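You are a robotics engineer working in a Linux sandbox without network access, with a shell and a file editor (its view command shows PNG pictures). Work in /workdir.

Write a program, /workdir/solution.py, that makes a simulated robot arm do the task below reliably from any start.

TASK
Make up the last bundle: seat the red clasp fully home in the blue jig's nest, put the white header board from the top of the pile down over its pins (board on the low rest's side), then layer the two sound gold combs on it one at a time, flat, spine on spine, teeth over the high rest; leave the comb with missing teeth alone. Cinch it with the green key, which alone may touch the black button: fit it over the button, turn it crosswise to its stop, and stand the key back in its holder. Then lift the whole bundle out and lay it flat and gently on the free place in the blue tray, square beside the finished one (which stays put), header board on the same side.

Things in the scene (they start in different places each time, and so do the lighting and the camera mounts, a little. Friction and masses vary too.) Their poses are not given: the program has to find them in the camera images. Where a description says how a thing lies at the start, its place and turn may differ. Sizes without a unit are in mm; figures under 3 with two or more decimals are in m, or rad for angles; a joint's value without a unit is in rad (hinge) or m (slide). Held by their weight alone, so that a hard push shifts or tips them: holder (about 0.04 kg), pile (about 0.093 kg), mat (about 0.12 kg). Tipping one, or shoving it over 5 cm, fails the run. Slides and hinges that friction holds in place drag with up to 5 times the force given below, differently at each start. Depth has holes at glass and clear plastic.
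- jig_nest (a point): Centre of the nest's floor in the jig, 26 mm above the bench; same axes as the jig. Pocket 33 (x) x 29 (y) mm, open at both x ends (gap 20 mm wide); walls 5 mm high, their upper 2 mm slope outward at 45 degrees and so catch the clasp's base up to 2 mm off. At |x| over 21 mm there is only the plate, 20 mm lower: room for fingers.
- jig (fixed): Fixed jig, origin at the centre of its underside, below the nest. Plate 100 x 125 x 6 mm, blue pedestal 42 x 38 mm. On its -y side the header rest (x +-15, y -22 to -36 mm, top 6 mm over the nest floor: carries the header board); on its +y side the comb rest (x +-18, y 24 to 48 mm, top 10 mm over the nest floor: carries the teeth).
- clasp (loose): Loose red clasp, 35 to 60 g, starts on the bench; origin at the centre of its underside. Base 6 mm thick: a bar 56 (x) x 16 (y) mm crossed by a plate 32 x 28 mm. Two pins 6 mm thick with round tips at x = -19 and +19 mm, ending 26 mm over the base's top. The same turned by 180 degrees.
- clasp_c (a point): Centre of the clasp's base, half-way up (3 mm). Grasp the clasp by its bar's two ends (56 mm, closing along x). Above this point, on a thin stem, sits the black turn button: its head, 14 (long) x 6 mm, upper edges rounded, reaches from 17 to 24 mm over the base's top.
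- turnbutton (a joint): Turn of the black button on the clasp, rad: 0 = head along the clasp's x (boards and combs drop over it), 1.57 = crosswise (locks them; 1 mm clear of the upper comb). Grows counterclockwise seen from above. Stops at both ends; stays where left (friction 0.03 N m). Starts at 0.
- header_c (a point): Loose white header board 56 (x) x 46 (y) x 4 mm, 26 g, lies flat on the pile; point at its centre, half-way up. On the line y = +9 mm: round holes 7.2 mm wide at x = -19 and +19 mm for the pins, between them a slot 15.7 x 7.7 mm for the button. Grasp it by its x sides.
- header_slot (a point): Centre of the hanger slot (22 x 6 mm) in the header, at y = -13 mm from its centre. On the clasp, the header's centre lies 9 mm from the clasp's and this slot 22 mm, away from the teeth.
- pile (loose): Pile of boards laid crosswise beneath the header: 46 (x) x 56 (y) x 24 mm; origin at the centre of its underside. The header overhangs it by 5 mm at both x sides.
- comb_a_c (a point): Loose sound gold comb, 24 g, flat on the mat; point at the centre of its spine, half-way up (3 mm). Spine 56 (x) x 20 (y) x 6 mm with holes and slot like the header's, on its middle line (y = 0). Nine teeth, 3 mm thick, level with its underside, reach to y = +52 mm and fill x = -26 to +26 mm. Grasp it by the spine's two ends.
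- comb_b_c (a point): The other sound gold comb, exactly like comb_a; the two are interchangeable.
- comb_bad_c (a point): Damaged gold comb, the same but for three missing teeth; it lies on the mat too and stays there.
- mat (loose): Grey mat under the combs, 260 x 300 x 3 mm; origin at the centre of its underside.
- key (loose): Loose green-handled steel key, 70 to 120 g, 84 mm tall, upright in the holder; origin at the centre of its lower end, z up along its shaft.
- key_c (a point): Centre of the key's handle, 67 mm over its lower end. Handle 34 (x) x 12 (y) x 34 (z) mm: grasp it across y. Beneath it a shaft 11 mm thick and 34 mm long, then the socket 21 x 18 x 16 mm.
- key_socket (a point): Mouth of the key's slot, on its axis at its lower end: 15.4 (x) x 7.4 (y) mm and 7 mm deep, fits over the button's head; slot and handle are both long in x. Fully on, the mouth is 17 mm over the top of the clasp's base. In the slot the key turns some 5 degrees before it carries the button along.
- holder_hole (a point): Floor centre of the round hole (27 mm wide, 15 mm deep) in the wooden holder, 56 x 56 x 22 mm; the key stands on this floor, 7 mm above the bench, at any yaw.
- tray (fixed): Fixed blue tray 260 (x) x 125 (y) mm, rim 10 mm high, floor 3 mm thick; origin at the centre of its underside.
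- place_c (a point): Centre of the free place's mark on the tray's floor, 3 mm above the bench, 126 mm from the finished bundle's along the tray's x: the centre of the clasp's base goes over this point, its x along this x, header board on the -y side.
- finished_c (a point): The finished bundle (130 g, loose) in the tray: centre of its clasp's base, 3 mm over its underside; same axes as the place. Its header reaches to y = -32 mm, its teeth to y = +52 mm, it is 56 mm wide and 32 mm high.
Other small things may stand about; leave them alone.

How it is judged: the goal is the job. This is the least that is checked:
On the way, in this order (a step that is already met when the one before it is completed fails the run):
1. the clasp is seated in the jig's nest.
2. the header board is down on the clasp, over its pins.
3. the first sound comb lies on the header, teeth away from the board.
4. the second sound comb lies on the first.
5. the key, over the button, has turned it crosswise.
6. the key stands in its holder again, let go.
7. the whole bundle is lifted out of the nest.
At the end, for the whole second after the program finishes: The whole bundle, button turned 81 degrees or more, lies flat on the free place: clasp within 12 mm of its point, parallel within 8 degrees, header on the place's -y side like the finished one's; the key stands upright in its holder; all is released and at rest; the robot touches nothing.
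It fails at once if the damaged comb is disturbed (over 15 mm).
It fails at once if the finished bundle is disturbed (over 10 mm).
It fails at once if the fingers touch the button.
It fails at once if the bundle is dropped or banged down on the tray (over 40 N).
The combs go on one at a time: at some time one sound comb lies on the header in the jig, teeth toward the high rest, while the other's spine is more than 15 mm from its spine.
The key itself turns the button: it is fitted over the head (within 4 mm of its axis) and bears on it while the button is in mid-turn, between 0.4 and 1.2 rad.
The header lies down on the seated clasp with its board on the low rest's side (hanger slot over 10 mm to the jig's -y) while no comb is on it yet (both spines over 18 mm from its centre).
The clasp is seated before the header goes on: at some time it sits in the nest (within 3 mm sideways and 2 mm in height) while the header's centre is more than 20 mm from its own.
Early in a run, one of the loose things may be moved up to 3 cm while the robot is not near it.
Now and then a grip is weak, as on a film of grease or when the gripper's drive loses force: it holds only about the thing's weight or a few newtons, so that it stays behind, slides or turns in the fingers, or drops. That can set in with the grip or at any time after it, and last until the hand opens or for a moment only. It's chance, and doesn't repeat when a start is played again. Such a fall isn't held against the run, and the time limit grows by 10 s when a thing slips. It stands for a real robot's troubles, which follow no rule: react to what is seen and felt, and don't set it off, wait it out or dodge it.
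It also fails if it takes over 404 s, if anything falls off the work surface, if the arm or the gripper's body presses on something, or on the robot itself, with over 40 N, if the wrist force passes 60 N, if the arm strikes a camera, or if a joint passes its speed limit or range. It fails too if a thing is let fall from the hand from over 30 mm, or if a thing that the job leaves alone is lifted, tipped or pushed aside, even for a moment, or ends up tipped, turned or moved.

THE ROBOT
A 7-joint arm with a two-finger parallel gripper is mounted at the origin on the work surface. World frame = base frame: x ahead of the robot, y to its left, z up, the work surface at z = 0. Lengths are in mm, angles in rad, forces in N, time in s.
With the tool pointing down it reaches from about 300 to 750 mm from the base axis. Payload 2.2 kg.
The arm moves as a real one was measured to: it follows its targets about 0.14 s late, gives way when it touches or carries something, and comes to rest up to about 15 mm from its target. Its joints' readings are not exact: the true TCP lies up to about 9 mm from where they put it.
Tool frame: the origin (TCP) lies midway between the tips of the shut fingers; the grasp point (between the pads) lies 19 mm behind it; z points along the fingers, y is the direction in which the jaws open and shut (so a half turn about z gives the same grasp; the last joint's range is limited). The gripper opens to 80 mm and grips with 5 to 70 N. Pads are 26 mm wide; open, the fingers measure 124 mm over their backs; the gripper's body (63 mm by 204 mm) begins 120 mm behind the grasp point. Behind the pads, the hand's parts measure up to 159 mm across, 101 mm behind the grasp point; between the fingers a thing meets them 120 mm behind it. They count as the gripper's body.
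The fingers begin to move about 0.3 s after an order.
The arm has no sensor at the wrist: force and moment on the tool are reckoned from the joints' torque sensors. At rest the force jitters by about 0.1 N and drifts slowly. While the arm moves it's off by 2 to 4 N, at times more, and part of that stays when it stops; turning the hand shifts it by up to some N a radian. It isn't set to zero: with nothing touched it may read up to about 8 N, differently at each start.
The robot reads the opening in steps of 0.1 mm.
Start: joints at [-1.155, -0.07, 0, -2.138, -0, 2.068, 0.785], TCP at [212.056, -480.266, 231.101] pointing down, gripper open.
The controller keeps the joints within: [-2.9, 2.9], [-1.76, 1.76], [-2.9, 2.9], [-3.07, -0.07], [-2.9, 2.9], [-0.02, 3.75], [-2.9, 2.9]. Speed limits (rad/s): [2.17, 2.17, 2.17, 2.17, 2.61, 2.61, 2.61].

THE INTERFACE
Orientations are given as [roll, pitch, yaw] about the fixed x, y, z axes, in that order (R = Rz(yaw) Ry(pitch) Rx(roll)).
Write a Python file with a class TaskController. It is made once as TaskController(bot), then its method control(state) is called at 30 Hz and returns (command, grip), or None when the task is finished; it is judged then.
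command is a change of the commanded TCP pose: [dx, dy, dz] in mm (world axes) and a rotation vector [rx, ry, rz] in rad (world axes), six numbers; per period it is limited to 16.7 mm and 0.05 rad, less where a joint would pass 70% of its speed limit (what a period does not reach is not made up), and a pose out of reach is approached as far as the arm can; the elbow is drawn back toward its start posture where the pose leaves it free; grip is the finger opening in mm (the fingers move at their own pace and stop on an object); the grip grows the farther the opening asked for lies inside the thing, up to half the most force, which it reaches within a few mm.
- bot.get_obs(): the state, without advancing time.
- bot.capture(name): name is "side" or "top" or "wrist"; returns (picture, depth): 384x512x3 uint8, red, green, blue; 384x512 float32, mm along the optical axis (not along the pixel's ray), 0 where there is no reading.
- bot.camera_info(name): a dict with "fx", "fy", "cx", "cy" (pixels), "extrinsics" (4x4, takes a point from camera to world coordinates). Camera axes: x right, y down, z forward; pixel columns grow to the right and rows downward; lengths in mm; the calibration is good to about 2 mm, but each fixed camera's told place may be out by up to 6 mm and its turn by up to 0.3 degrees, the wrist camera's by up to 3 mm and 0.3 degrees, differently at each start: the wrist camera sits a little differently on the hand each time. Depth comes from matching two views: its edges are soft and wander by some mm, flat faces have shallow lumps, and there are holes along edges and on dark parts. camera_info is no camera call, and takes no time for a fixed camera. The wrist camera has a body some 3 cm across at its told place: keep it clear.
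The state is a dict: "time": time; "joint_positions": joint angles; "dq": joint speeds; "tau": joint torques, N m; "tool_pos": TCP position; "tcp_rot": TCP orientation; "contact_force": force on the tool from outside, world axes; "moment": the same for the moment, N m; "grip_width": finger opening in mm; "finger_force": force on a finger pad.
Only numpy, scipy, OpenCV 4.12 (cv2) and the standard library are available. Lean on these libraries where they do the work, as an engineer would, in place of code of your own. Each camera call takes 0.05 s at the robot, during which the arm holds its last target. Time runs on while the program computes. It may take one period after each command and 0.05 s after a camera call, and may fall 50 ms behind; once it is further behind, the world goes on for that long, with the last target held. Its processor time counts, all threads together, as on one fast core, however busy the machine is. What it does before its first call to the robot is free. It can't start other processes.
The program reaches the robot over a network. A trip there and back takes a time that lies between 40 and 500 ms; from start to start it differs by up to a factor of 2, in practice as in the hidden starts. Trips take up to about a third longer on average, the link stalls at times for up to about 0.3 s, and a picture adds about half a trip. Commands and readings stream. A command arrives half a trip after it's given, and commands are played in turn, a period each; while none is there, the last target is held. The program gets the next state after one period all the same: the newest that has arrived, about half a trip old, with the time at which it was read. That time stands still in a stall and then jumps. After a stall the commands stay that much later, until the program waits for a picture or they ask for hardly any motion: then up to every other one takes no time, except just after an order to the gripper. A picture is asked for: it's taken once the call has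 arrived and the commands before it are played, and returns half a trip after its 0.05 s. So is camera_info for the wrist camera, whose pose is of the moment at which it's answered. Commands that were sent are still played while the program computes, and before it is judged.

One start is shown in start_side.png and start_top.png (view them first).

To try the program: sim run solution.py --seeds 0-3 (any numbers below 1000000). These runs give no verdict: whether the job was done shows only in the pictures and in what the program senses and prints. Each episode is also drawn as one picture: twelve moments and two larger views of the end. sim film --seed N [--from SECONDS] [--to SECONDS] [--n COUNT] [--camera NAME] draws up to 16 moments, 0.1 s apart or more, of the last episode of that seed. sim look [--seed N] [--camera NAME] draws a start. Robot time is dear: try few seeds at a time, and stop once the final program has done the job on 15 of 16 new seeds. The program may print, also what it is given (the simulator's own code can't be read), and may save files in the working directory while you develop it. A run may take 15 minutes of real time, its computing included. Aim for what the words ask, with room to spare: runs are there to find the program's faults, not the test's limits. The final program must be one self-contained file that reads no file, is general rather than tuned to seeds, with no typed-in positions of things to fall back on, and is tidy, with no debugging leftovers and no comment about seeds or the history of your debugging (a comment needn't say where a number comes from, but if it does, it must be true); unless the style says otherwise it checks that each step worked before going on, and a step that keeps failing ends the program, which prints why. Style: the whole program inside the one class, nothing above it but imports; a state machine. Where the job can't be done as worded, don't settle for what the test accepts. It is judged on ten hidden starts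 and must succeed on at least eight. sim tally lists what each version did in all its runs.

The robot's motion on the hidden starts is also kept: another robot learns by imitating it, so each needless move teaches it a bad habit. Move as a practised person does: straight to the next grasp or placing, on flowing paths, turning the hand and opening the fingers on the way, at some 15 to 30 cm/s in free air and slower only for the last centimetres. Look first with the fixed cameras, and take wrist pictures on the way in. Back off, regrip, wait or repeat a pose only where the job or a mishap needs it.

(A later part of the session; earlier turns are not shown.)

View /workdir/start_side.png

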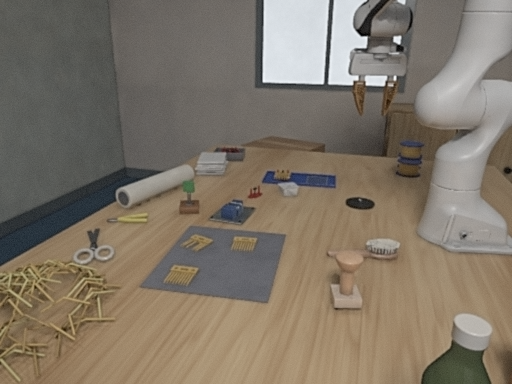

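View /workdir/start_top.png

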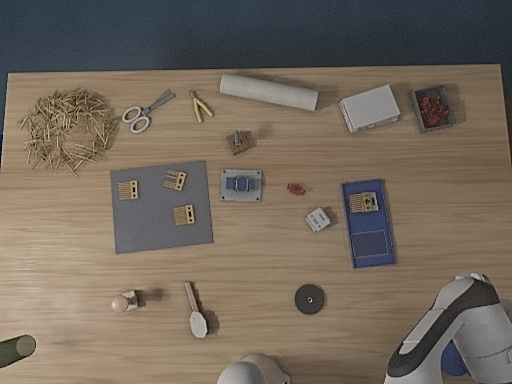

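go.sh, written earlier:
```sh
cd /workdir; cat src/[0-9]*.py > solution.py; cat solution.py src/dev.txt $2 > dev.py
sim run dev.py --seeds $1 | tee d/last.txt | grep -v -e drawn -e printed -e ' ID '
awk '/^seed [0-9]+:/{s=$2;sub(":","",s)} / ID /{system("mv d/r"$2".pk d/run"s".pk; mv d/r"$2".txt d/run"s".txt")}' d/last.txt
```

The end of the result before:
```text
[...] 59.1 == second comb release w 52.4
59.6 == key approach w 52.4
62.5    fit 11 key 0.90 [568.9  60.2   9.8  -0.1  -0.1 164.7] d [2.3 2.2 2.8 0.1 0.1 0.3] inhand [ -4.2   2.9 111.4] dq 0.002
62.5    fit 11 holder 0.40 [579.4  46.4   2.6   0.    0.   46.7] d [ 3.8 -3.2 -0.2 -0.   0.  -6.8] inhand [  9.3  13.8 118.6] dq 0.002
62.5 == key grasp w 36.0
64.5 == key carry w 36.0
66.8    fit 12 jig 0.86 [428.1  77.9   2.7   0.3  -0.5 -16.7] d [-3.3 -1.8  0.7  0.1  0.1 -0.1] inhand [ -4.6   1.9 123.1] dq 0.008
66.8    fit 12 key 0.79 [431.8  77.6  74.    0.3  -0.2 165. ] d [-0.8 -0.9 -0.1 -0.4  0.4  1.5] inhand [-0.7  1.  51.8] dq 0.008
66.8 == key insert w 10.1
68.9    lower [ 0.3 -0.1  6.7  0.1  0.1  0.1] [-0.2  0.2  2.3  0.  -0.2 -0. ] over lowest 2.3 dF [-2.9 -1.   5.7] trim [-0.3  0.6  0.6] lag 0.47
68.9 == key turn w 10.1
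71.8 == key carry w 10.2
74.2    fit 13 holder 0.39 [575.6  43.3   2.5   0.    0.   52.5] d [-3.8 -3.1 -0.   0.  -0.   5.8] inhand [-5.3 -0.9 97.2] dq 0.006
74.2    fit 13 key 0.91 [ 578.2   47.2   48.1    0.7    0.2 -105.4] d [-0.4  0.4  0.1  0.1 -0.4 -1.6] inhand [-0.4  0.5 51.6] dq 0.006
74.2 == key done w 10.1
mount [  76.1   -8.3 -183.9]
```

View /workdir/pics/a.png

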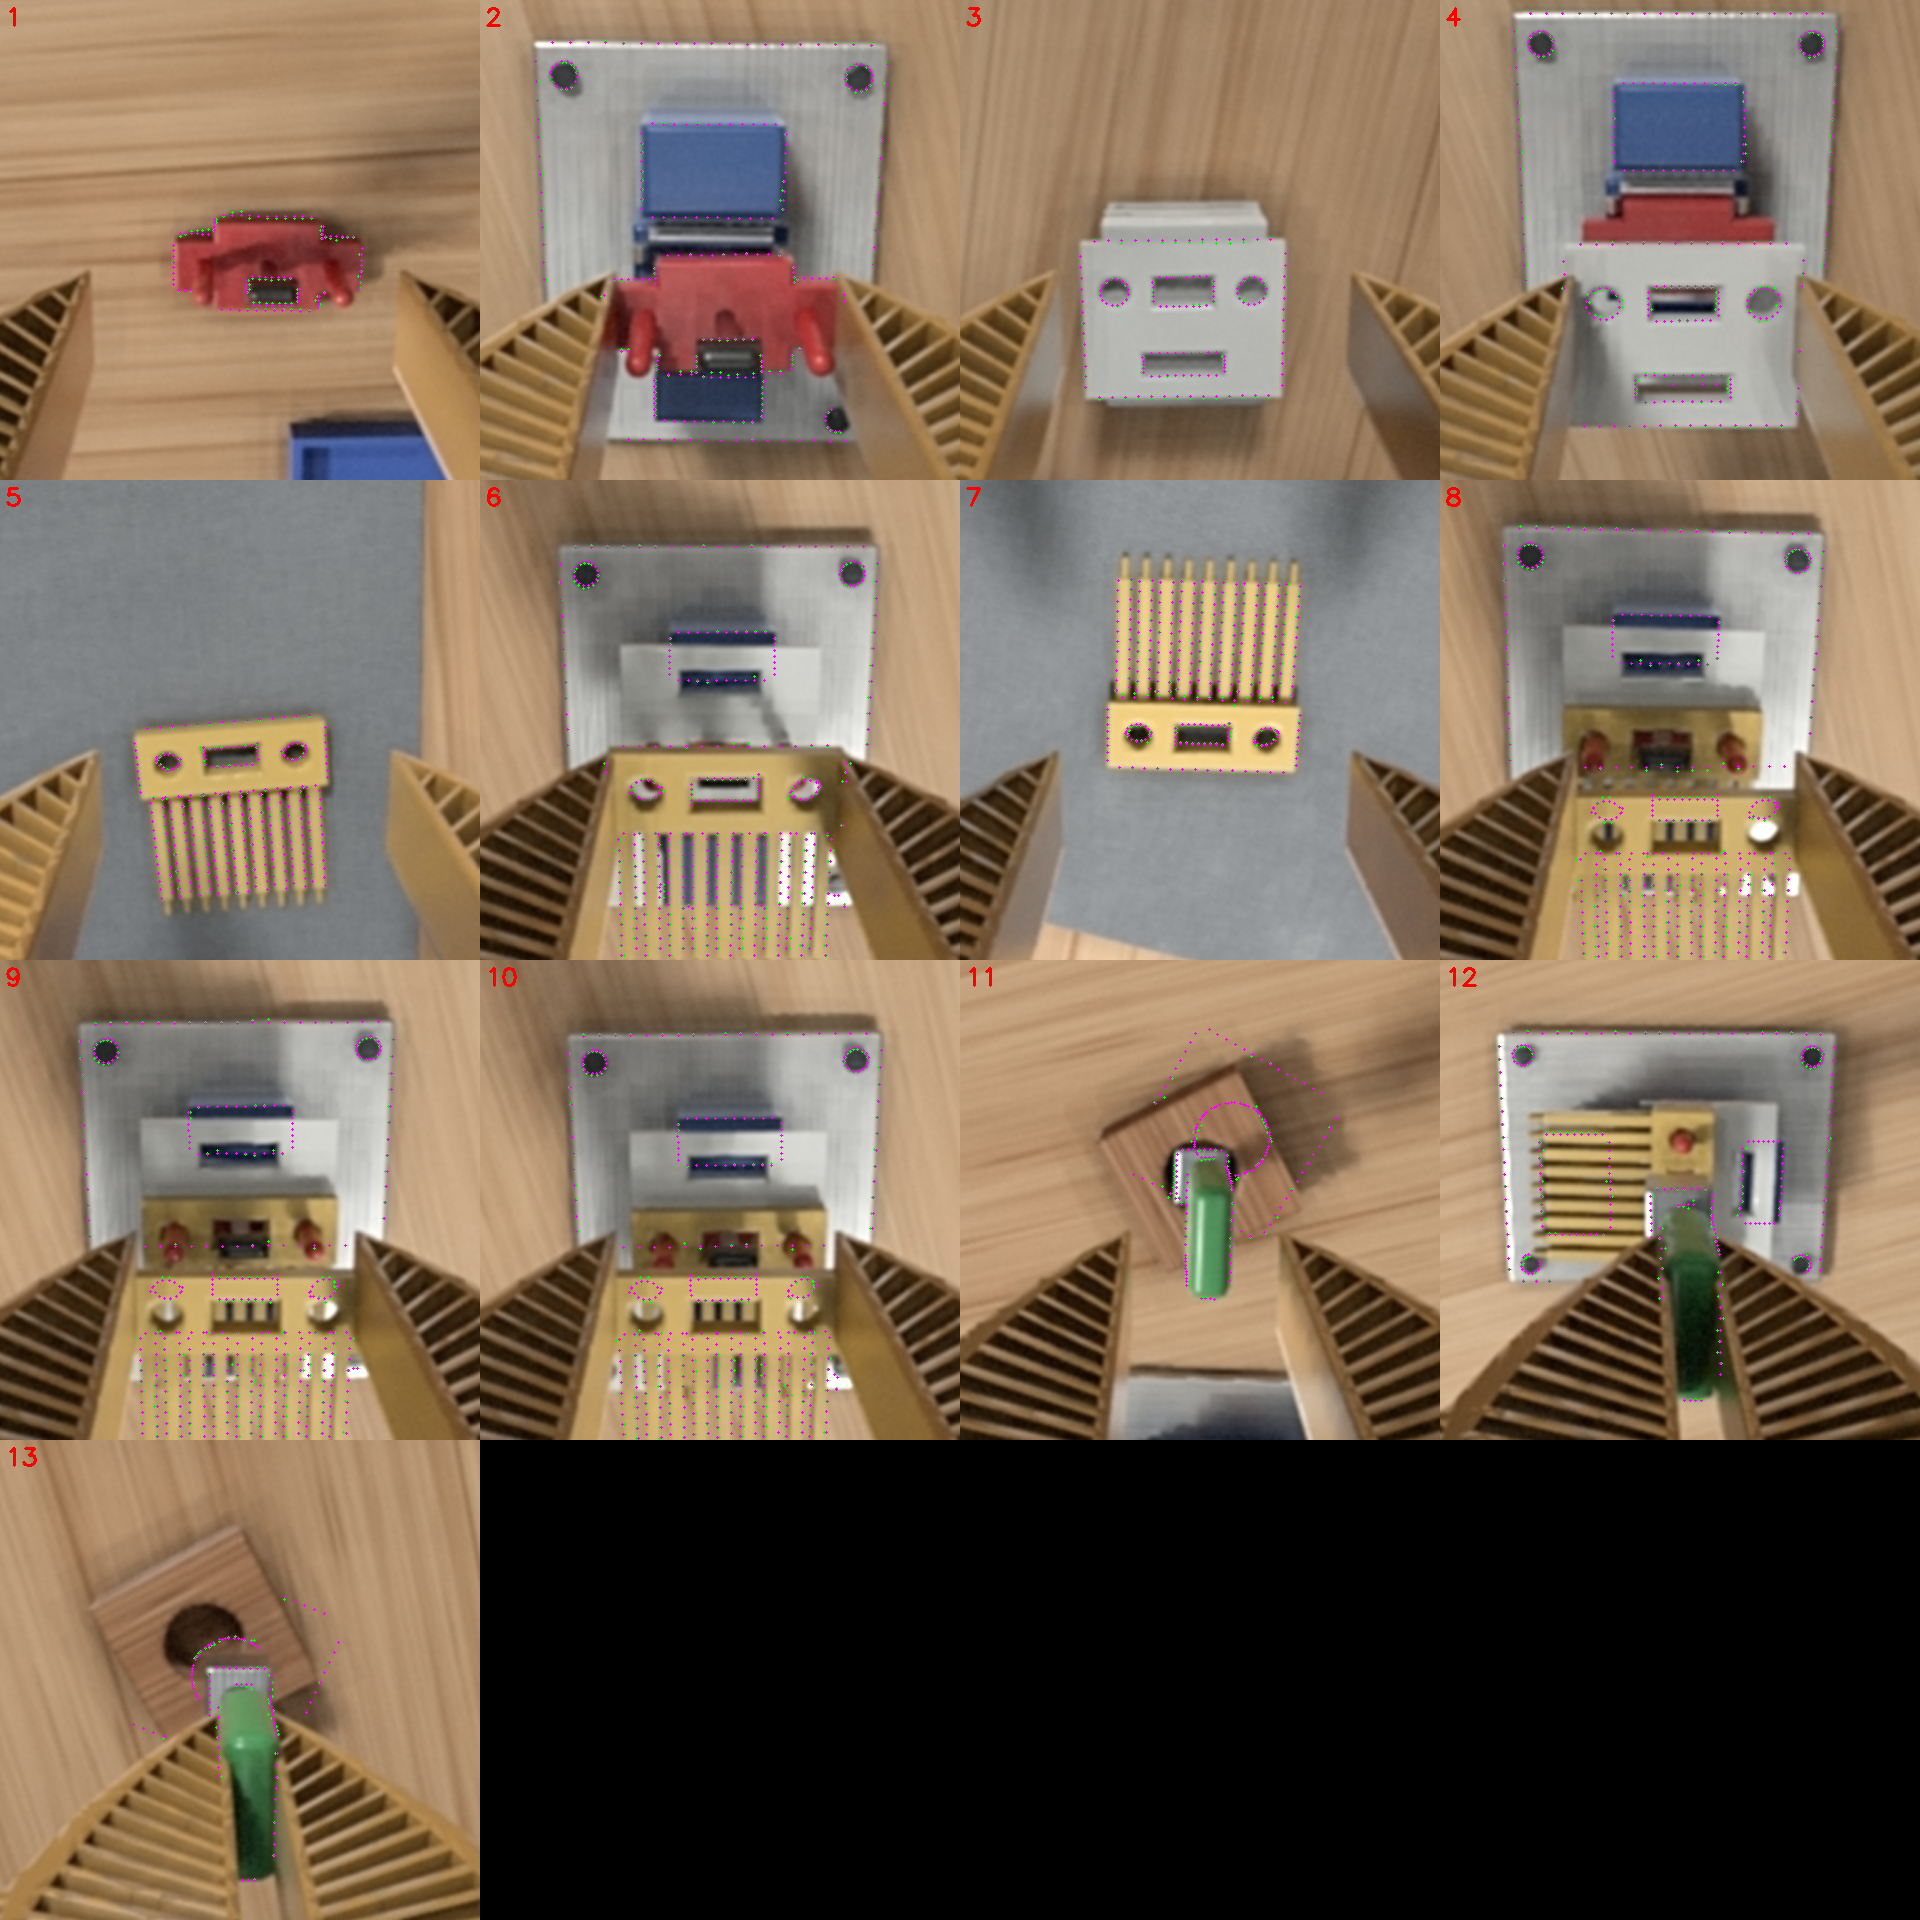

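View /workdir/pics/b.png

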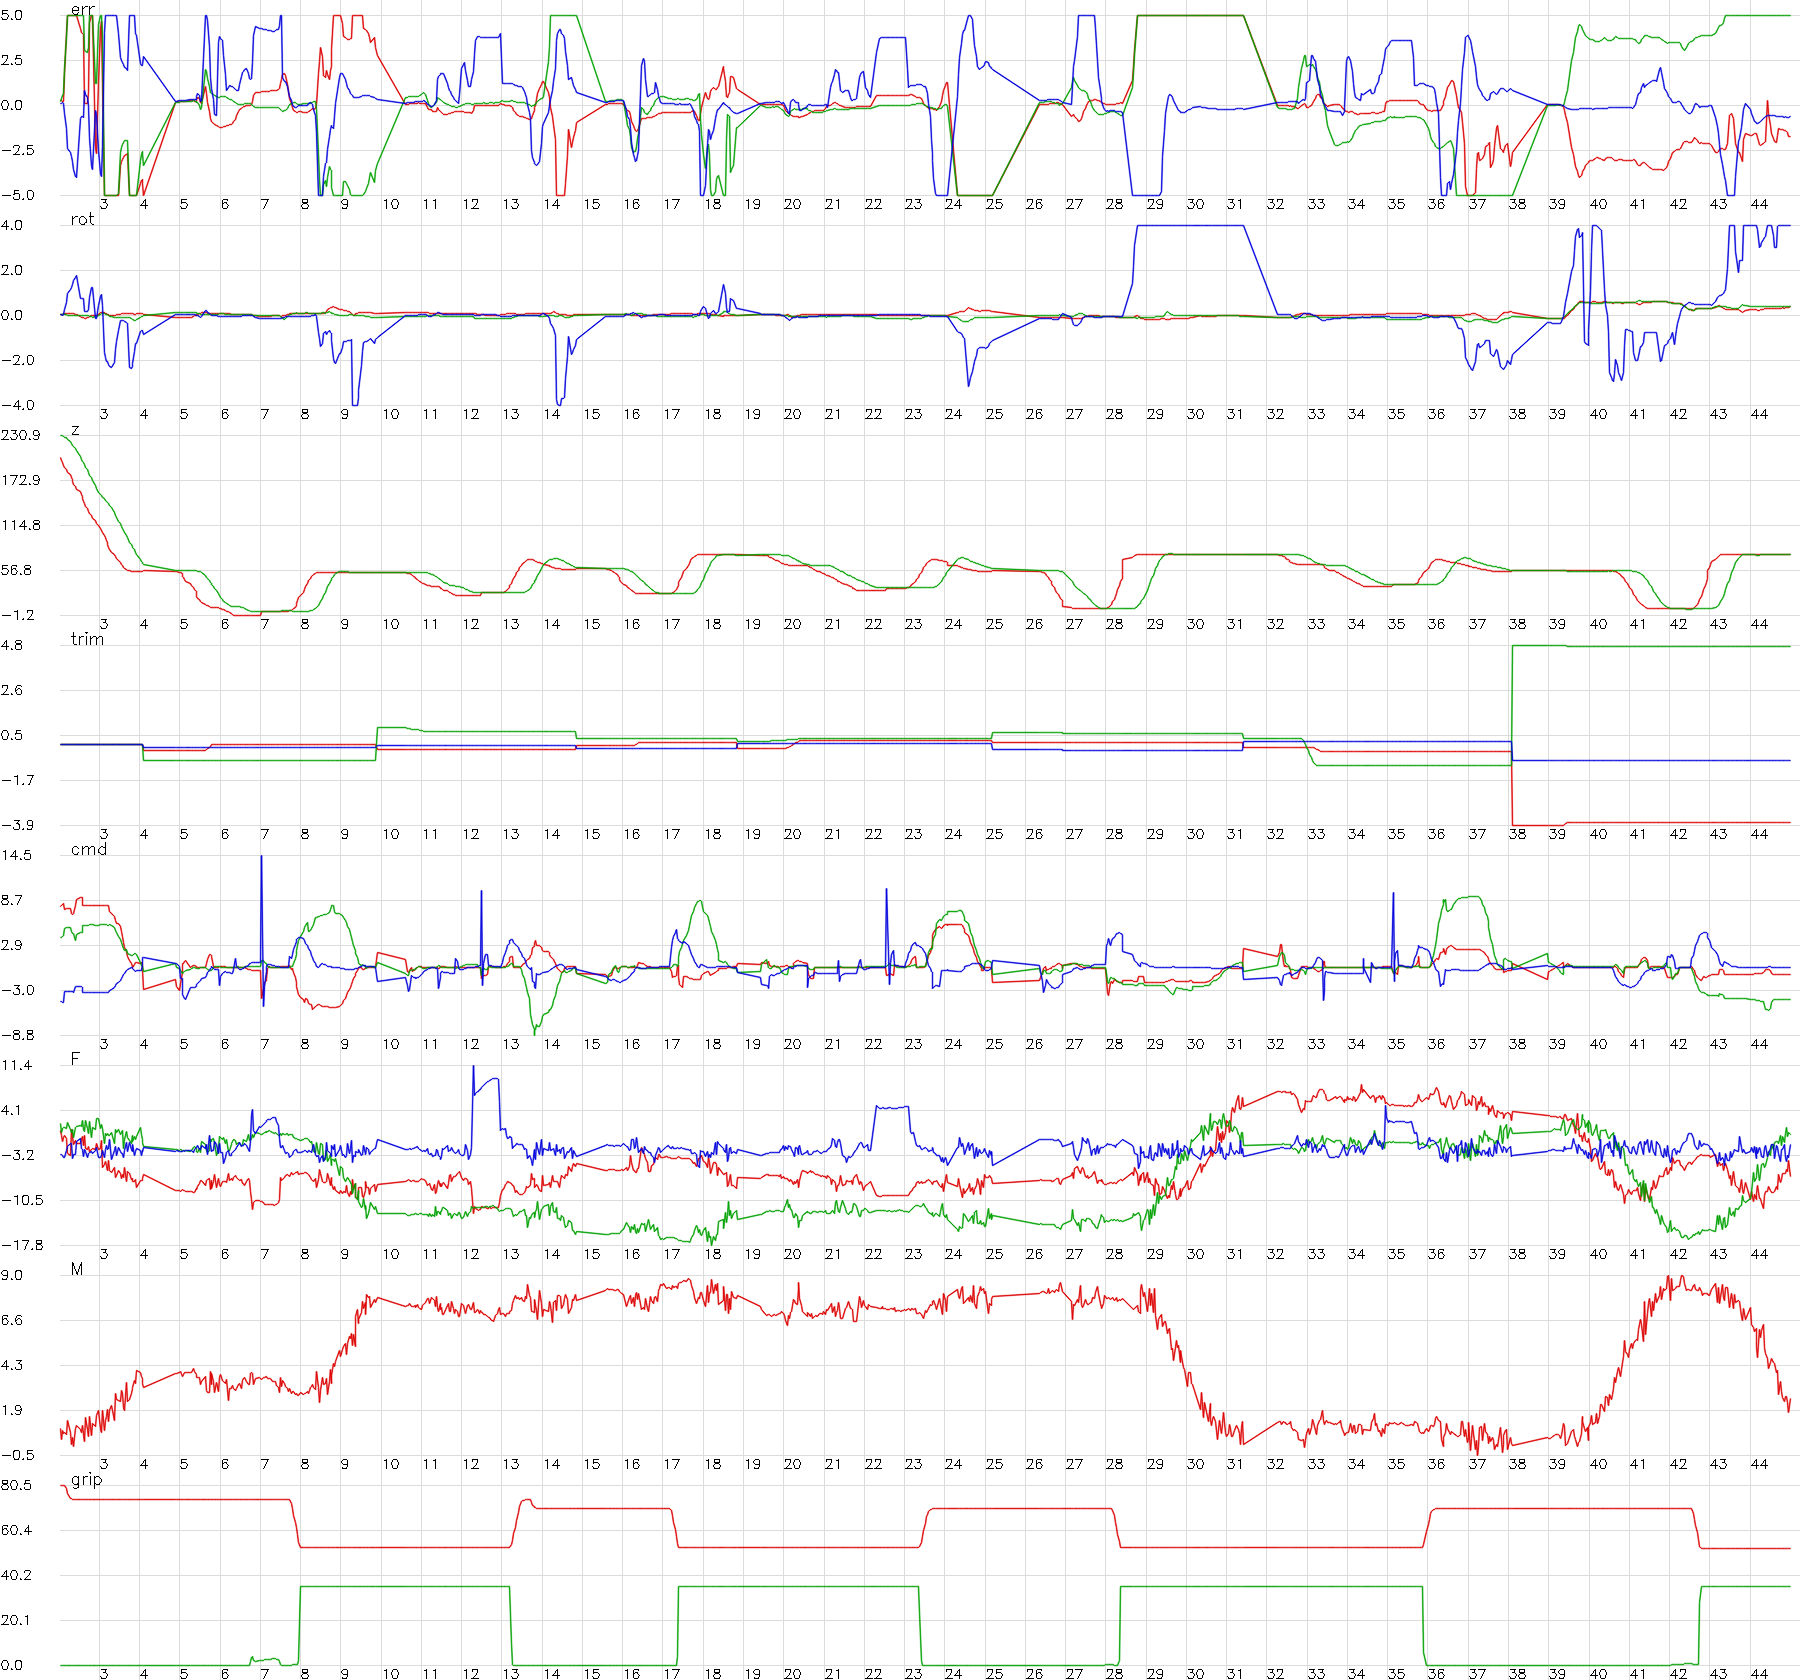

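```bash
cd /workdir; cat > v3.py <<'E'
from vt2 import *
D=load(0);L=D['L']
print(max(x[4][6] for x in L),max(x[0]['joint_positions'][6] for x in L))
for x in L[::3]:
    if 70.2<x[0]['time']<72.8:print(round(x[0]['time'],2),np.degrees([x[1][3],x[0]['tcp_rot'][2]]),x[0]['tool_pos']-x[1][:3],x[0]['moment'],x[0]['contact_force'],x[0]['grip_width'],round(x[0]['finger_force']))
for a in D['V'][1:]:
    v=C.make_view(*a);px=np.dstack(np.meshgrid(np.arange(512),np.arange(384)));P=(v.camera[:3,3]+C.rays(v,px)*v.depth[...,None]);m=(v.tones[...,1]>.1)&(v.tones[...,2]>.1)&(abs(P[...,2])<12);Q=P[m];Q[:,:2]-=v.camera[:2,3]
    for _ in range(5):
        A=np.c_[Q[:,:2],np.ones(len(Q))];c=np.linalg.lstsq(A,Q[:,2],rcond=None)[0];r=A@c-Q[:,2];Q=Q[abs(r)<2.5*r.std()]
    print(len(Q),c*[57,57,1],r.std().round(2),round(np.degrees(C.yaw_of(v.camera))))
E
python3 v3.py
```

```text
2.939489846022065 2.8787959968086603
70.28 [66.79 24.46] [ 0.84 -2.2   1.28] [-1.59  1.71  0.39] [-9.8  -6.74 -2.18] 10.201 35
70.45 [71.83 36.94] [ 0.98 -2.59  1.27] [-1.79  1.23  0.37] [-7.86 -7.71 -2.43] 10.201 35
70.54 [75.9 43.7] [ 1.07 -2.74  1.27] [-1.84  1.2   0.42] [-8.03 -8.23 -1.91] 10.201 35
70.72 [78.86 56.43] [ 1.19 -2.98  1.35] [-2.32  1.04  0.54] [ -8.15 -10.72  -3.93] 10.201 35
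70.87 [80.54 65.05] [ 1.51 -2.89  1.56] [-2.96  1.16  0.66] [ -7.91 -14.71  -3.56] 10.201 35
70.94 [80.87 69.01] [ 1.59 -2.82  1.65] [-2.95  0.98  0.61] [ -7.33 -14.22  -5.58] 10.201 35
71.04 [80.87 73.48] [ 1.66 -2.86  1.71] [-2.84  0.61  0.57] [ -5.28 -13.83  -4.63] 10.201 35
71.16 [80.87 76.8 ] [ 1.72 -2.92  1.73] [-2.77  1.03  0.6 ] [ -7.37 -13.62  -3.45] 10.201 35
71.27 [80.87 78.98] [ 1.75 -2.88  1.77] [-3.06  0.9   0.65] [ -6.91 -15.2   -3.88] 10.201 35
71.35 [80.87 79.98] [ 1.77 -2.88  1.77] [-3.04  0.8   0.64] [ -6.22 -15.17  -3.3 ] 10.201 35
71.43 [80.87 80.35] [ 1.78 -2.88  1.78] [-3.1   0.62  0.62] [ -5.22 -15.51  -3.42] 10.201 35
71.48 [80.87 80.44] [ 1.78 -2.88  1.77] [-3.09  0.7   0.64] [ -5.58 -15.4   -3.4 ] 10.201 35
71.66 [78.3  80.47] [ 1.78 -2.92  1.77] [-3.07  0.76  0.63] [ -5.81 -15.28  -3.38] 10.201 35
71.71 [75.73 80.47] [ 1.75 -2.96  1.76] [-3.07  0.75  0.62] [ -5.79 -15.31  -3.46] 10.201 35
71.81 [74.87 80.47] [ 1.75 -2.97  1.25] [-3.08  0.75  0.62] [ -5.76 -15.36  -3.39] 10.201 35
71.93 [74.87 80.47] [ 1.75 -2.97 -1.66] [-3.08  0.75  0.62] [ -5.83 -15.31  -3.31] 10.201 35
72.01 [74.87 80.47] [ 1.75 -2.97 -6.99] [-3.1   0.75  0.63] [ -5.77 -15.38  -3.39] 10.201 35
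72.17 [74.87 78.27] [  1.75  -2.99 -13.14] [-2.75  0.73  0.61] [ -5.68 -13.57  -4.31] 10.201 35
72.17 [74.87 78.06] [  1.03  -2.81 -18.11] [-2.7   0.67  0.6 ] [ -5.51 -13.22  -4.77] 10.1 35
72.28 [74.87 75.82] [ -3.96  -1.52 -20.49] [-2.66  1.05  0.65] [ -7.52 -12.9   -4.81] 10.1 35
72.47 [74.87 74.77] [-15.58   0.8  -18.84] [-2.55  0.81  0.67] [ -5.72 -13.26  -4.74] 10.1 35
72.56 [74.87 74.76] [-32.24   4.63 -14.84] [-2.52  0.95  0.75] [ -6.28 -13.32  -4.27] 10.1 35
72.66 [74.87 74.81] [-53.56   9.58  -8.69] [-2.37  1.39  0.76] [ -8.8  -12.62  -3.95] 10.1 35
72.76 [74.87 74.81] [-76.25  14.68  -1.58] [-2.4   1.33  0.76] [ -8.53 -12.78  -4.  ] 10.1 35
144923 [ 0.29 -0.11  5.21] 0.64 -94
115005 [ 0.1  -0.22  1.63] 0.65 -16
131135 [ 0.07 -0.51  1.43] 0.65 10
114775 [ 0.1  -0.22  1.71] 0.66 -17
59686 [-1.25  0.05  5.72] 1.24 -8
113242 [ 0.86 -0.14  1.96] 0.67 163
33876 [ 0.5  -1.06  6.67] 2.2 -168
110759 [ 0.86 -0.13  1.98] 0.67 165
110966 [ 0.87 -0.15  2.1 ] 0.67 163
111382 [ 0.87 -0.14  2.06] 0.67 163
116738 [0.46 0.08 3.46] 0.7 -104
101709 [0.54 0.16 3.44] 0.7 -106
125717 [ 0.1  -0.29  2.4 ] 0.68 -15
```

```bash
cd /workdir; python3 - <<'E'
from ed import *
# vision
rep('''            "holder": [(box(-28, 28, -28, 28), 0, 22, wood, "outline"), (disc(0, 0, 13.5)[::-1], 7, 22, (60, 42, 30), "top")],
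            "jig": [(box(-49, 49, -57.5, 65.6), 0, 6, steel, "top")]
                   + [(disc(x, y, 3.7), 6, 8, black, "outline") for x in (-41, 41) for y in (-49.5, 56.8)]
                   + [(box(-21, 21, -19, 19), 6, 26, blue, None), (box(-15, 15, -36, -22), 6, 32, blue, "top"),
                      (box(-18, 18, 24, 48), 6, 36, blue, "top")]
                   + [(box(-16.5, 16.5, y - 2, y + 2), 29, 31, white, None) for y in (-16.5, 16.5)],
''','''            "holder": [(disc(0, 0, 13.7)[::-1], 7, 22, black, "top")],
            "plate": [(box(-49, 49, -57.5, 65.6), 0, 6, steel, "top")]
                     + [(disc(x, y, 3.7), 6, 8, black, "outline") for x in (-41, 41) for y in (-49.5, 56.8)],
''')
rep("gold, steel, green, wood = (165, 138, 78), (140, 140, 138), (65, 112, 68), (128, 92, 68)","gold, steel, green = (165, 138, 78), (140, 140, 138), (65, 112, 68)")
rep('''        models["bundle"] =''','''        models["jig"] = [*models["plate"], (box(-21, 21, -19, 19), 6, 26, blue, None),
                         (box(-15, 15, -36, -22), 6, 32, blue, "top"), (box(-18, 18, 24, 48), 6, 36, blue, "top"),
                         *[(box(-16.5, 16.5, y - 2, y + 2), 29, 31, white, None) for y in (-16.5, 16.5)]]
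        models["bundle"] =''')
rep('''"holder": [(-23, 23, 18, 23, 22), (-23, 23, -23, -18, 22)],''','''"holder": [(-9, 9, 19, 22, 22), (-9, 9, -22, -19, 22), (19, 22, -9, 9, 22), (-22, -19, -9, 9, 22)],''')
rep('''"jig": [(30, 44, -38, 50, 6), (-44, -30, -38, 50, 6), (-30, 30, 58, 63, 6)],''','''"plate": [(35, 44, -40, 48, 6), (-44, -35, -40, 48, 6), (-30, 30, 58, 61, 6), (-30, 30, -53, -46, 6)],''')
rep('''45, 0)]}[kind]''','''45, 0)]}["plate" if kind == "jig" else kind]''')
rep("n = max(1, int(min(length / 1.2, 2 * np.sqrt(length))))","n = 4 if edges == \"sides\" else max(1, int(min(length / 1.2, 2.5 * np.sqrt(length))))")
rep('''(box(x - 1, x + 1, 48, 52), 0, 3, gold, None)''','''(box(x - 1, x + 1, 48, 52), 0, 3, gold, None)''')
rep("tilt=0.004, slack=10):","tilt=(0.003, 0.003), turn=0.3, slack=10):")
rep("stiffness = 1 / np.array([10, 10, 6, tilt, tilt, 0.3])","stiffness = block_diag(np.eye(3) / 10, start[:3, :3].T / np.array([*tilt, turn])[:, None])")
rep("x * stiffness","stiffness @ x");rep("import null_space","import block_diag, null_space")
rep('''            agreement = np.mean((weights > 0.2) & (abs(result.fun[:len(points)]) < 0.8 * weights))
''','''            agrees = (weights > 0.15) & (abs(result.fun[:len(points)]) < 0.8 * weights)
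            upright = abs(normals[:, 0]) > abs(normals[:, 1])
            agreement = min(agrees[group].sum() / (group.sum() + 1) for group in (upright, ~upright))
''')
rep('''    def search(self''','''    def levelled(self, view, T):
        """T with its z axis square to the bench as this picture's depth shows it."""
        points = self.point_cloud(view)[::4, ::4]
        points = points[(view.tones[::4, ::4, 1:].sum(2) > 0.2) & (abs(points[..., 2]) < 14)]
        if len(points) < 1000:
            return self.pose(T[:3, 3], self.yaw_of(T))
        basis = np.c_[points[:, :2] - T[:2, 3], np.ones(len(points))]
        slope = least_squares(lambda x: basis @ x - points[:, 2], [0, 0, np.median(points[:, 2])],
                              lambda x: basis.copy(), loss="cauchy").x
        return self.shifted(self.pose(T[:3, 3], self.yaw_of(T)), [0, 0, 0, slope[1], -slope[0], 0])

    def search(self''')
rep('''    def on_level(self''','''    def point_cloud(self, view):
        pixels = np.dstack(np.meshgrid(np.arange(view.depth.shape[1]), np.arange(view.depth.shape[0])))
        return view.camera[:3, 3] + self.rays(view, pixels) * cv2.medianBlur(view.depth, 3)[..., None]

    def on_level(self''')
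rep('''        pixels = np.dstack(np.meshgrid(np.arange(view.depth.shape[1]), np.arange(view.depth.shape[0])))
        points = view.camera[:3, 3] + self.rays(view, pixels) * cv2.medianBlur(view.depth, 3)[..., None]
''','''        points = self.point_cloud(view)
''')
# servo
rep("[-ticks - 6:-ticks + 4:3]","[-ticks - 9:-ticks + 4:3]")
rep("np.linalg.lstsq(tcp, self.trim / 2, rcond=None)[0]","np.linalg.lstsq(tcp, 0.7 * self.trim, rcond=None)[0]")
rep("312.3, 2.85","312.3, 2.76")
rep('''        twist = commanded_tcp @ change
''','''        change[6] = np.clip(self.q_command[6] + change[6], -self.WRIST_LIMIT, self.WRIST_LIMIT) - self.q_command[6]
        twist = commanded_tcp @ change
''')
rep("FLANGE_LENGTH, TOOL_LENGTH, WRIST_RANGE = 100.0, 312.3, 2.76","FLANGE_LENGTH, TOOL_LENGTH = 100.0, 312.3\n    WRIST_RANGE, WRIST_LIMIT = 2.76, 2.88           # of the last joint: planned with, and never commanded past")
# states
method('grasp_aim','''
    def grasp_aim(self, part, spare=0.0):
        """The aim that grasps the part, from the side that needs the least turning there and on to its target."""
        step, target = self.step, self.known[self.step.target]
        point = self.apply(part, step.grip_at)

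        def turning(yaw):
            onward = self.placing_yaws(target, yaw - self.yaw_of(part))
            return abs(yaw - self.aim[3]) + (0 if spare else min((abs(y - yaw) for y in onward), default=100))

        yaws = self.reachable_yaws(point, self.yaw_of(part) + step.grip_yaw, np.pi, spare)
        return np.r_[point, min(yaws, key=turning), 0]
''')
rep("goal = self.grasp_aim(part)","goal = self.grasp_aim(part, 0.11)")
rep("grip_yaw, 0.3), key","grip_yaw, 0.2), key")
rep('''            rough, _ = self.match(view, "holder", part[:3, 3] - [0, 0, 7], 8, np.arange(0, np.pi / 2, 0.15))
            self.known["holder"] = self.fit(view, "holder", rough)[0]
''','''            self.known["holder"] = self.pose(part[:3, 3] - [0, 0, 7])
''')
rep("part[:3, 3], 50, np","part[:3, 3], 45, np")
rep('''            self.aim[2] = goal[2] + error
''','''            goal[2] += error
''')
rep('''        yield from self.pause(0.7)
        self.held = np.linalg.inv(self.read_hand(self.now)) @ part
        self.held[1, 3] = 0
        return "carry"
''','''        yield from self.glide(goal, 0.3)
        yield from self.pause(0.4)
        # Closing centres the part between the pads and squares it to them.
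        hand = self.read_hand(self.now)
        skew = self.wrap(self.yaw_of(hand) - step.grip_yaw - self.yaw_of(part), np.pi)
        self.held = np.linalg.inv(hand) @ self.shifted(part, [0, 0, 0, 0, 0, skew])
        self.held[1, 3] = 0
        if not self.placing_yaws(self.known[step.target], self.yaw_of(hand) - self.yaw_of(hand @ self.held), 0.09):
            return "swivel"
        return "carry"

    def state_swivel(self):
        """The last joint cannot place the part from this grip: turn the part so that the opposite grip is in range."""
        opposite = self.wrap(self.wrist_angle(self.aim) + np.pi)
        turn = np.sign(opposite) * (abs(opposite) - self.WRIST_RANGE + 0.12) * np.array([0, 0, 0, 1, 0])
        yield from self.follow(self.blend([(4 * self.UP, 0, 0.4), (turn, 0.2, 1.0), (-4 * self.UP, 1.0, 0.4)]))
        yield from self.let_go()
        return self.setback("it had to be turned first", "approach")

    def let_go(self):
        self.known[self.step.name], self.held = self.hand_pose(self.aim) @ self.held, None
        self.grip = self.step.opening
        yield from self.pause(0.5)
''')
rep('''        self.known[step.name], self.held = self.read_hand(self.now) @ self.held, None
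        self.grip = step.opening
        yield from self.pause(0.5)
''','''        yield from self.let_go()
''')
rep('''else 0, step.seat])
''','''else 0, step.entry])
        seat[2] -= step.entry - step.seat
''')
method('state_carry','''
    def state_carry(self):
        """Carry the part over its target, and measure both in one wrist picture."""
        step = self.step
        yield from self.travel(self.placing_aim() + (step.hover - step.seat) * self.UP)
        view = yield from self.wrist_view(0.3)
        rough = self.known[step.target]
        if step.part in ("clasp", "bundle"):
            rough, _ = self.match(view, step.target, rough[:3, 3], 25, [self.yaw_of(rough)])
        in_sight = "plate" if step.target == "jig" and step.part in ("comb", "key") else step.target
        target, target_agreement = self.fit(view, in_sight, self.levelled(view, rough), tilt=(0.001, 0.001), slack=14)
        part, part_agreement = self.measure_held(view)
        if target_agreement < 0.4 or part_agreement < 0.4:
            return self.give_up("not seen")
        self.known[step.target], self.held = target, np.linalg.inv(view.hand) @ part
        if step.target == "jig":
            self.calibrate_mount(view.hand)
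        return "insert"

    def measure_held(self, view):
        """The held part's pose and how well it fits. The pads let it pitch and slide, so that is searched if need be."""
        options = dict(tilt=(0.003, 0.03), turn=0.004) if self.step.part == "key" else dict(tilt=(0.03, 0.005), turn=0.01)
        best = self.fit(view, self.step.part, view.hand @ self.held, slack=7, **options)
        if best[1] < 0.62:
            for pitch in np.radians([0, -8, 8, -17, 17, -28, 28, -40, 40]):
                start = view.hand @ self.shifted(np.eye(4), [0, 0, 0, 0, pitch, 0]) @ self.held
                best = max(best, self.fit(view, self.step.part, start, slack=20, **options), key=lambda fit: fit[1])
        return best
''')
method('shift_mount','''
    def calibrate_mount(self, hand):
        """Correct the camera's sideways place on the hand, and with it what was just measured.

        The held clasp lies midway between the fingers, and the jig stays put when the hand turns.
        """
        jig = self.known["jig"]
        shift = np.array([0, -self.held[1, 3], 0])
        if self.step.part != "clasp":
            earlier_hand, earlier_jig = self.jig_sighting
            turned = (hand - earlier_hand)[:2, :2]
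            shift[:2] = np.linalg.solve(turned, (earlier_jig - jig)[:2, 3]) if np.linalg.norm(turned) > 1 else 0
        self.mount[:3, 3] += shift
        self.held[:3, 3] += shift
        jig[:3, 3] += hand[:3, :3] @ shift
        self.jig_sighting = hand, jig.copy()
''')
rep("        self.goal = None                            # aim at which the current grasp or placing ends\n","        self.jig_sighting = None                    # poses of hand and jig in the jig's latest picture\n")
rep('''        self.aim[2] = height - 1
''','''        self.rest_height = height - 1
''')
rep('''        yield from self.pause(0.5)

    def placing_aim''','''        yield from self.pause(0.5)

    def placing_aim''')
method('let_go','''
    def let_go(self, height):
        """Open the fingers, easing the aim to the given height meanwhile."""
        rest = self.aim + (height - self.aim[2]) * self.UP
        self.known[self.step.name], self.held = self.hand_pose(rest) @ self.held, None
        self.grip = self.step.opening
        yield from self.glide(rest, 0.3)
        yield from self.pause(0.17)
''')
rep('''        yield from self.let_go()
        return self.setback''','''        yield from self.let_go(self.aim[2])
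        return self.setback''')
rep("self.let_go()","self.let_go(self.now[\"tool_pos\"][2] - 0.5)")
rep('''        self.rest_height = height - 1
''','')
method('state_turn','''
    def state_turn(self):
        """Turn the key about its own axis until the button's stop is felt, then ease off."""
        start = self.aim + (self.now["tool_pos"][2] - 0.5 - self.aim[2]) * self.UP
        key = self.hand_pose(start) @ self.held
        zero = start[3] - self.wrap(self.yaw_of(key) - self.yaw_of(self.known["jig"]) - np.pi / 4, np.pi) - np.pi / 4

        def about_key(aim):
            return np.r_[self.apply(self.pose(key[:3, 3], aim[3] - start[3]), start[:3] - key[:3, 3])[:2], aim[2:]]

        swing = (zero + np.radians(96) - start[3]) * np.array([0, 0, 0, 1, 0])
        yield from self.follow(map(about_key, self.blend([(start - self.aim, 0, 0.4), (swing, 0, self.duration(swing) + 0.1)])))
        angles = deque(maxlen=8)
        for _ in self.pause(4):
            angle = self.wrap(self.yaw_of(self.read_hand(self.now)) - zero)
            if self.fresh:
                angles.append(angle)
            ahead = self.aim[3] - zero - angle
            if angle > np.radians(104) or (len(angles) == 8 and angle - angles[0] < 0.008 and ahead > 0.03):
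                break
            if ahead < 0.045 or self.aim[3] - zero < np.radians(99):
                self.aim = about_key(self.aim + [0, 0, 0, 0.003, 0])
            yield
        print("turn", np.degrees(angle))
        back = (zero + angle - np.radians(5) - self.aim[3]) * np.array([0, 0, 0, 1, 0])
        yield from self.follow(map(about_key, self.blend([(back, 0, 0.35)])))
        return self.next_step("carry")
''')
E
bash go.sh 0-3; for i in 0 1 2 3; do echo; grep -v == d/run$i.txt|cut -c1-170; done
```

```text
seed 0: ran (58.05 s, 1.99 s of it while the program computed)
  peaks (forces smoothed over 0.04 s; joint_speed as a share of its limit): {'wrist_N': 11.81, 'joint_speed': 0.53}
    key: it left the fingers; trying again.
seed 1: ran (15.42 s, 1.67 s of it while the program computed)
  peaks (forces smoothed over 0.04 s; joint_speed as a share of its limit): {'wrist_N': 4.56, 'joint_speed': 0.53}
    clasp: the top camera does not show: tray; trying again.
    clasp: it left the fingers; trying again.
seed 2: ran (11.18 s, 0.9 s of it while the program computed)
  peaks (forces smoothed over 0.04 s; joint_speed as a share of its limit): {'wrist_N': 6.96, 'joint_speed': 0.35}
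    clasp: it left the fingers; trying again.
seed 3: ran (16.04 s, 1.01 s of it while the program computed)
  peaks (forces smoothed over 0.04 s; joint_speed as a share of its limit): {'wrist_N': 5.66, 'joint_speed': 0.58}
    clasp: it left the fingers; trying again.
4 run

4.8    fit 1 clasp 0.71 [ 633.8 -182.8    4.9   -0.     0.    84.9] d [ 1.3  0.9  4.9 -0.  -0.   0.7] inhand [-5.7  7.8 50.8] dq 0.009
7.1    lower [-1.2  0.4 21.6  0.1  0.  -0. ] [ 0.7 -0.1  4.1 -0.  -0.  -0.1] over lowest 4.1 dF [-2.4  3.6  3.1] trim [-0.1 -0.7 -0.1] lag 0.51
10.5    fit 2 jig 0.94 [428.4  74.3   1.3  -0.2  -0.2 -16.6] d [ 0.8  0.8  1.3  0.  -0.   1.4] inhand [-6.  -3.6 51.9] dq 0.025
10.5    fit 2 clasp 0.84 [432.2  79.1  52.7  -0.7   0.1 164.2] d [-0.9  0.8  0.5  0.5 -0.2  0.3] inhand [-0.3 -1.1  0.6] dq 0.025
12.9    lower [-0.6  0.1  1.1  0.1 -0.1  0. ] [-0.   0.2  3.7  0.  -0.1  0. ] over lowest 3.7 dF [-4.1  0.1 10.7] trim [-0.1  0.8 -0. ] lag 0.48
15.8    fit 3 header 0.86 [466.2 -86.9  26.5  -0.1   0.   10.6] d [-0.5  1.   2.5 -0.1  0.   1.1] inhand [-6.2 -4.6 32. ] dq 0.002
19.8    fit 4 jig 0.94 [429.4  74.1   1.4  -0.2  -0.2 -16.5] d [-0.   0.1  0.   0.  -0.   0. ] inhand [ 1.   0.1 74.7] dq 0.007
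19.8    fit 4 header 0.76 [429.6  75.4  75.3  -1.7   0.1 -16.6] d [-0.1  0.3 -0.7 -1.6  0.5 -0. ] inhand [ 2.6 -0.2  0.8] dq 0.007
23.0    lower [-0.5 -0.2  0.3  0.  -0.1 -0.1] [ 0.6  0.   3.8  0.  -0.2  0. ] over lowest 3.8 dF [0.1 0.7 4. ] trim [0.3 0.4 0. ] lag 0.47
26.4    fit 5 comb 0.98 [581.2 271.    5.9   0.    0.  176.9] d [-0.   0.1  2.9 -0.  -0.  -0.5] inhand [-8.8 -1.7 49.7] dq 0.002
32.4    fit 6 plate 0.98 [431.3  80.    1.6   0.1  -0.9 -16.7] d [ 1.9  5.8  0.2  0.  -0.  -0.1] inhand [-5.7  0.8 74.9] dq 0.008
32.4    fit 6 comb 0.88 [429.6  73.5  75.9  -0.6  -0.1 -16.5] d [-0.5 -0.3 -0.1 -0.5  0.2  0.1] inhand [1.  0.4 0.6] dq 0.008
35.0    lower [-0.2  0.3  9.9 -0.1 -0.1  0.1] [ 0.8 -0.4  3.7  0.1 -0.3 -0.1] over lowest 3.7 dF [-0.8 -0.2  4.1] trim [-0.1  0.4  0.1] lag 0.50
40.0    fit 7 comb 0.98 [ 513.1  419.5    5.9    0.     0.  -170. ] d [-0.4  0.2  2.9 -0.  -0.   1.2] inhand [-3.5 -0.8 49.5] dq 0.025
46.1    fit 8 plate 0.96 [430.4  77.6   1.6   0.2  -0.8 -16.8] d [-0.   0.6  0.  -0.  -0.  -0.1] inhand [ 0.2 -1.2 75.3] dq 0.013
46.1    fit 8 comb 0.80 [428.9  78.2  75.8  -0.1   0.2 -17.3] d [-0.3  0.6 -0.7 -0.2  0.1 -0.5] inhand [0.  0.5 1.1] dq 0.013
49.0    lower [-0.4 -0.4  0.   0.1 -0.  -0. ] [ 0.9  0.4  3.3  0.1 -0.2 -0.1] over lowest 3.3 dF [-1.3  1.2  5.1] trim [-0.3  1.5 -0. ] lag 0.48
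52.4    fit 9 key 0.74 [571.8  59.5   9.5  -0.   -0.  165. ] d [ 0.8  2.5  2.5  0.   0.  -1.4] inhand [  1.2   7.6 111.5] dq 0.002
mount [  79.1   -8.1 -183.8]

6.7    fit 2 clasp 0.52 [739.4 -73.7   5.2   0.   -0.   -3.7] d [-2.5 -0.3  5.2  0.  -0.  -3.7] inhand [ 22.3 -38.1  50.3] dq 0.014
8.8    lower [-4.7  3.4 17.5  0.1  0.  -0. ] [ 0.3  0.   4.6 -0.  -0.1 -0. ] over lowest 4.6 dF [-2.5  0.5  1.5] trim [-0.  -0.2 -0.1] lag 0.48
12.5    fit 3 jig 0.91 [434.2  60.9   1.9  -0.1  -0.6  15.3] d [ 0.2  1.4  1.9 -0.  -0.   1.3] inhand [14.7 -9.4 51.1] dq 0.015
12.5    fit 3 clasp 0.75 [424.5  74.6  52.7   3.4  -0.2  14. ] d [3.  2.  0.8 3.2 0.6 0.1] inhand [-1.1 -3.4  0.3] dq 0.015
mount [  76.1   -5.9 -184.3]

5.0    fit 1 clasp 0.58 [ 704.5 -172.1    2.8    0.     0.    77.2] d [1.3 0.2 2.8 0.  0.  0.9] inhand [ 5.  -4.  52.8] dq 0.005
7.1    lower [-0.6  0.2 18.1  0.1  0.1 -0.1] [ 0.1 -0.2  6.6 -0.1  0.  -0.1] over lowest 6.6 dF [-2.6  0.5  4.7] trim [-0.1 -0.8 -0. ] lag 0.51
mount [  76.1   -9.3 -186.3]

5.0    fit 1 clasp 0.82 [ 674.9 -243.4    4.1    0.1    0.    85.8] d [-0.4  0.7  4.1 -0.   0.1 -1.9] inhand [20.4  9.2 51.9] dq 0.008
7.3    lower [-3.9  2.1 27.6  0.1  0.1 -0.3] [ 0.1 -0.2  5.4 -0.1  0.  -0.1] over lowest 5.4 dF [-1.3 -1.4  2.7] trim [-0.1 -1.  -0. ] lag 0.55
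11.0    fit 2 jig 0.82 [509.9 102.4   3.1  -0.   -0.7   2.8] d [ 0.2 -0.8  3.1  0.   0.  -1.2] inhand [-3.4 -4.4 49.8] dq 0.001
11.0    fit 2 clasp 0.79 [507.   98.8  53.1   0.3   0.    1.7] d [ 1.5 -0.7  1.2  0.1  0.1 -0.2] inhand [ 0.  -1.5 -0.3] dq 0.001
mount [  76.1   -7.8 -185.1]
```

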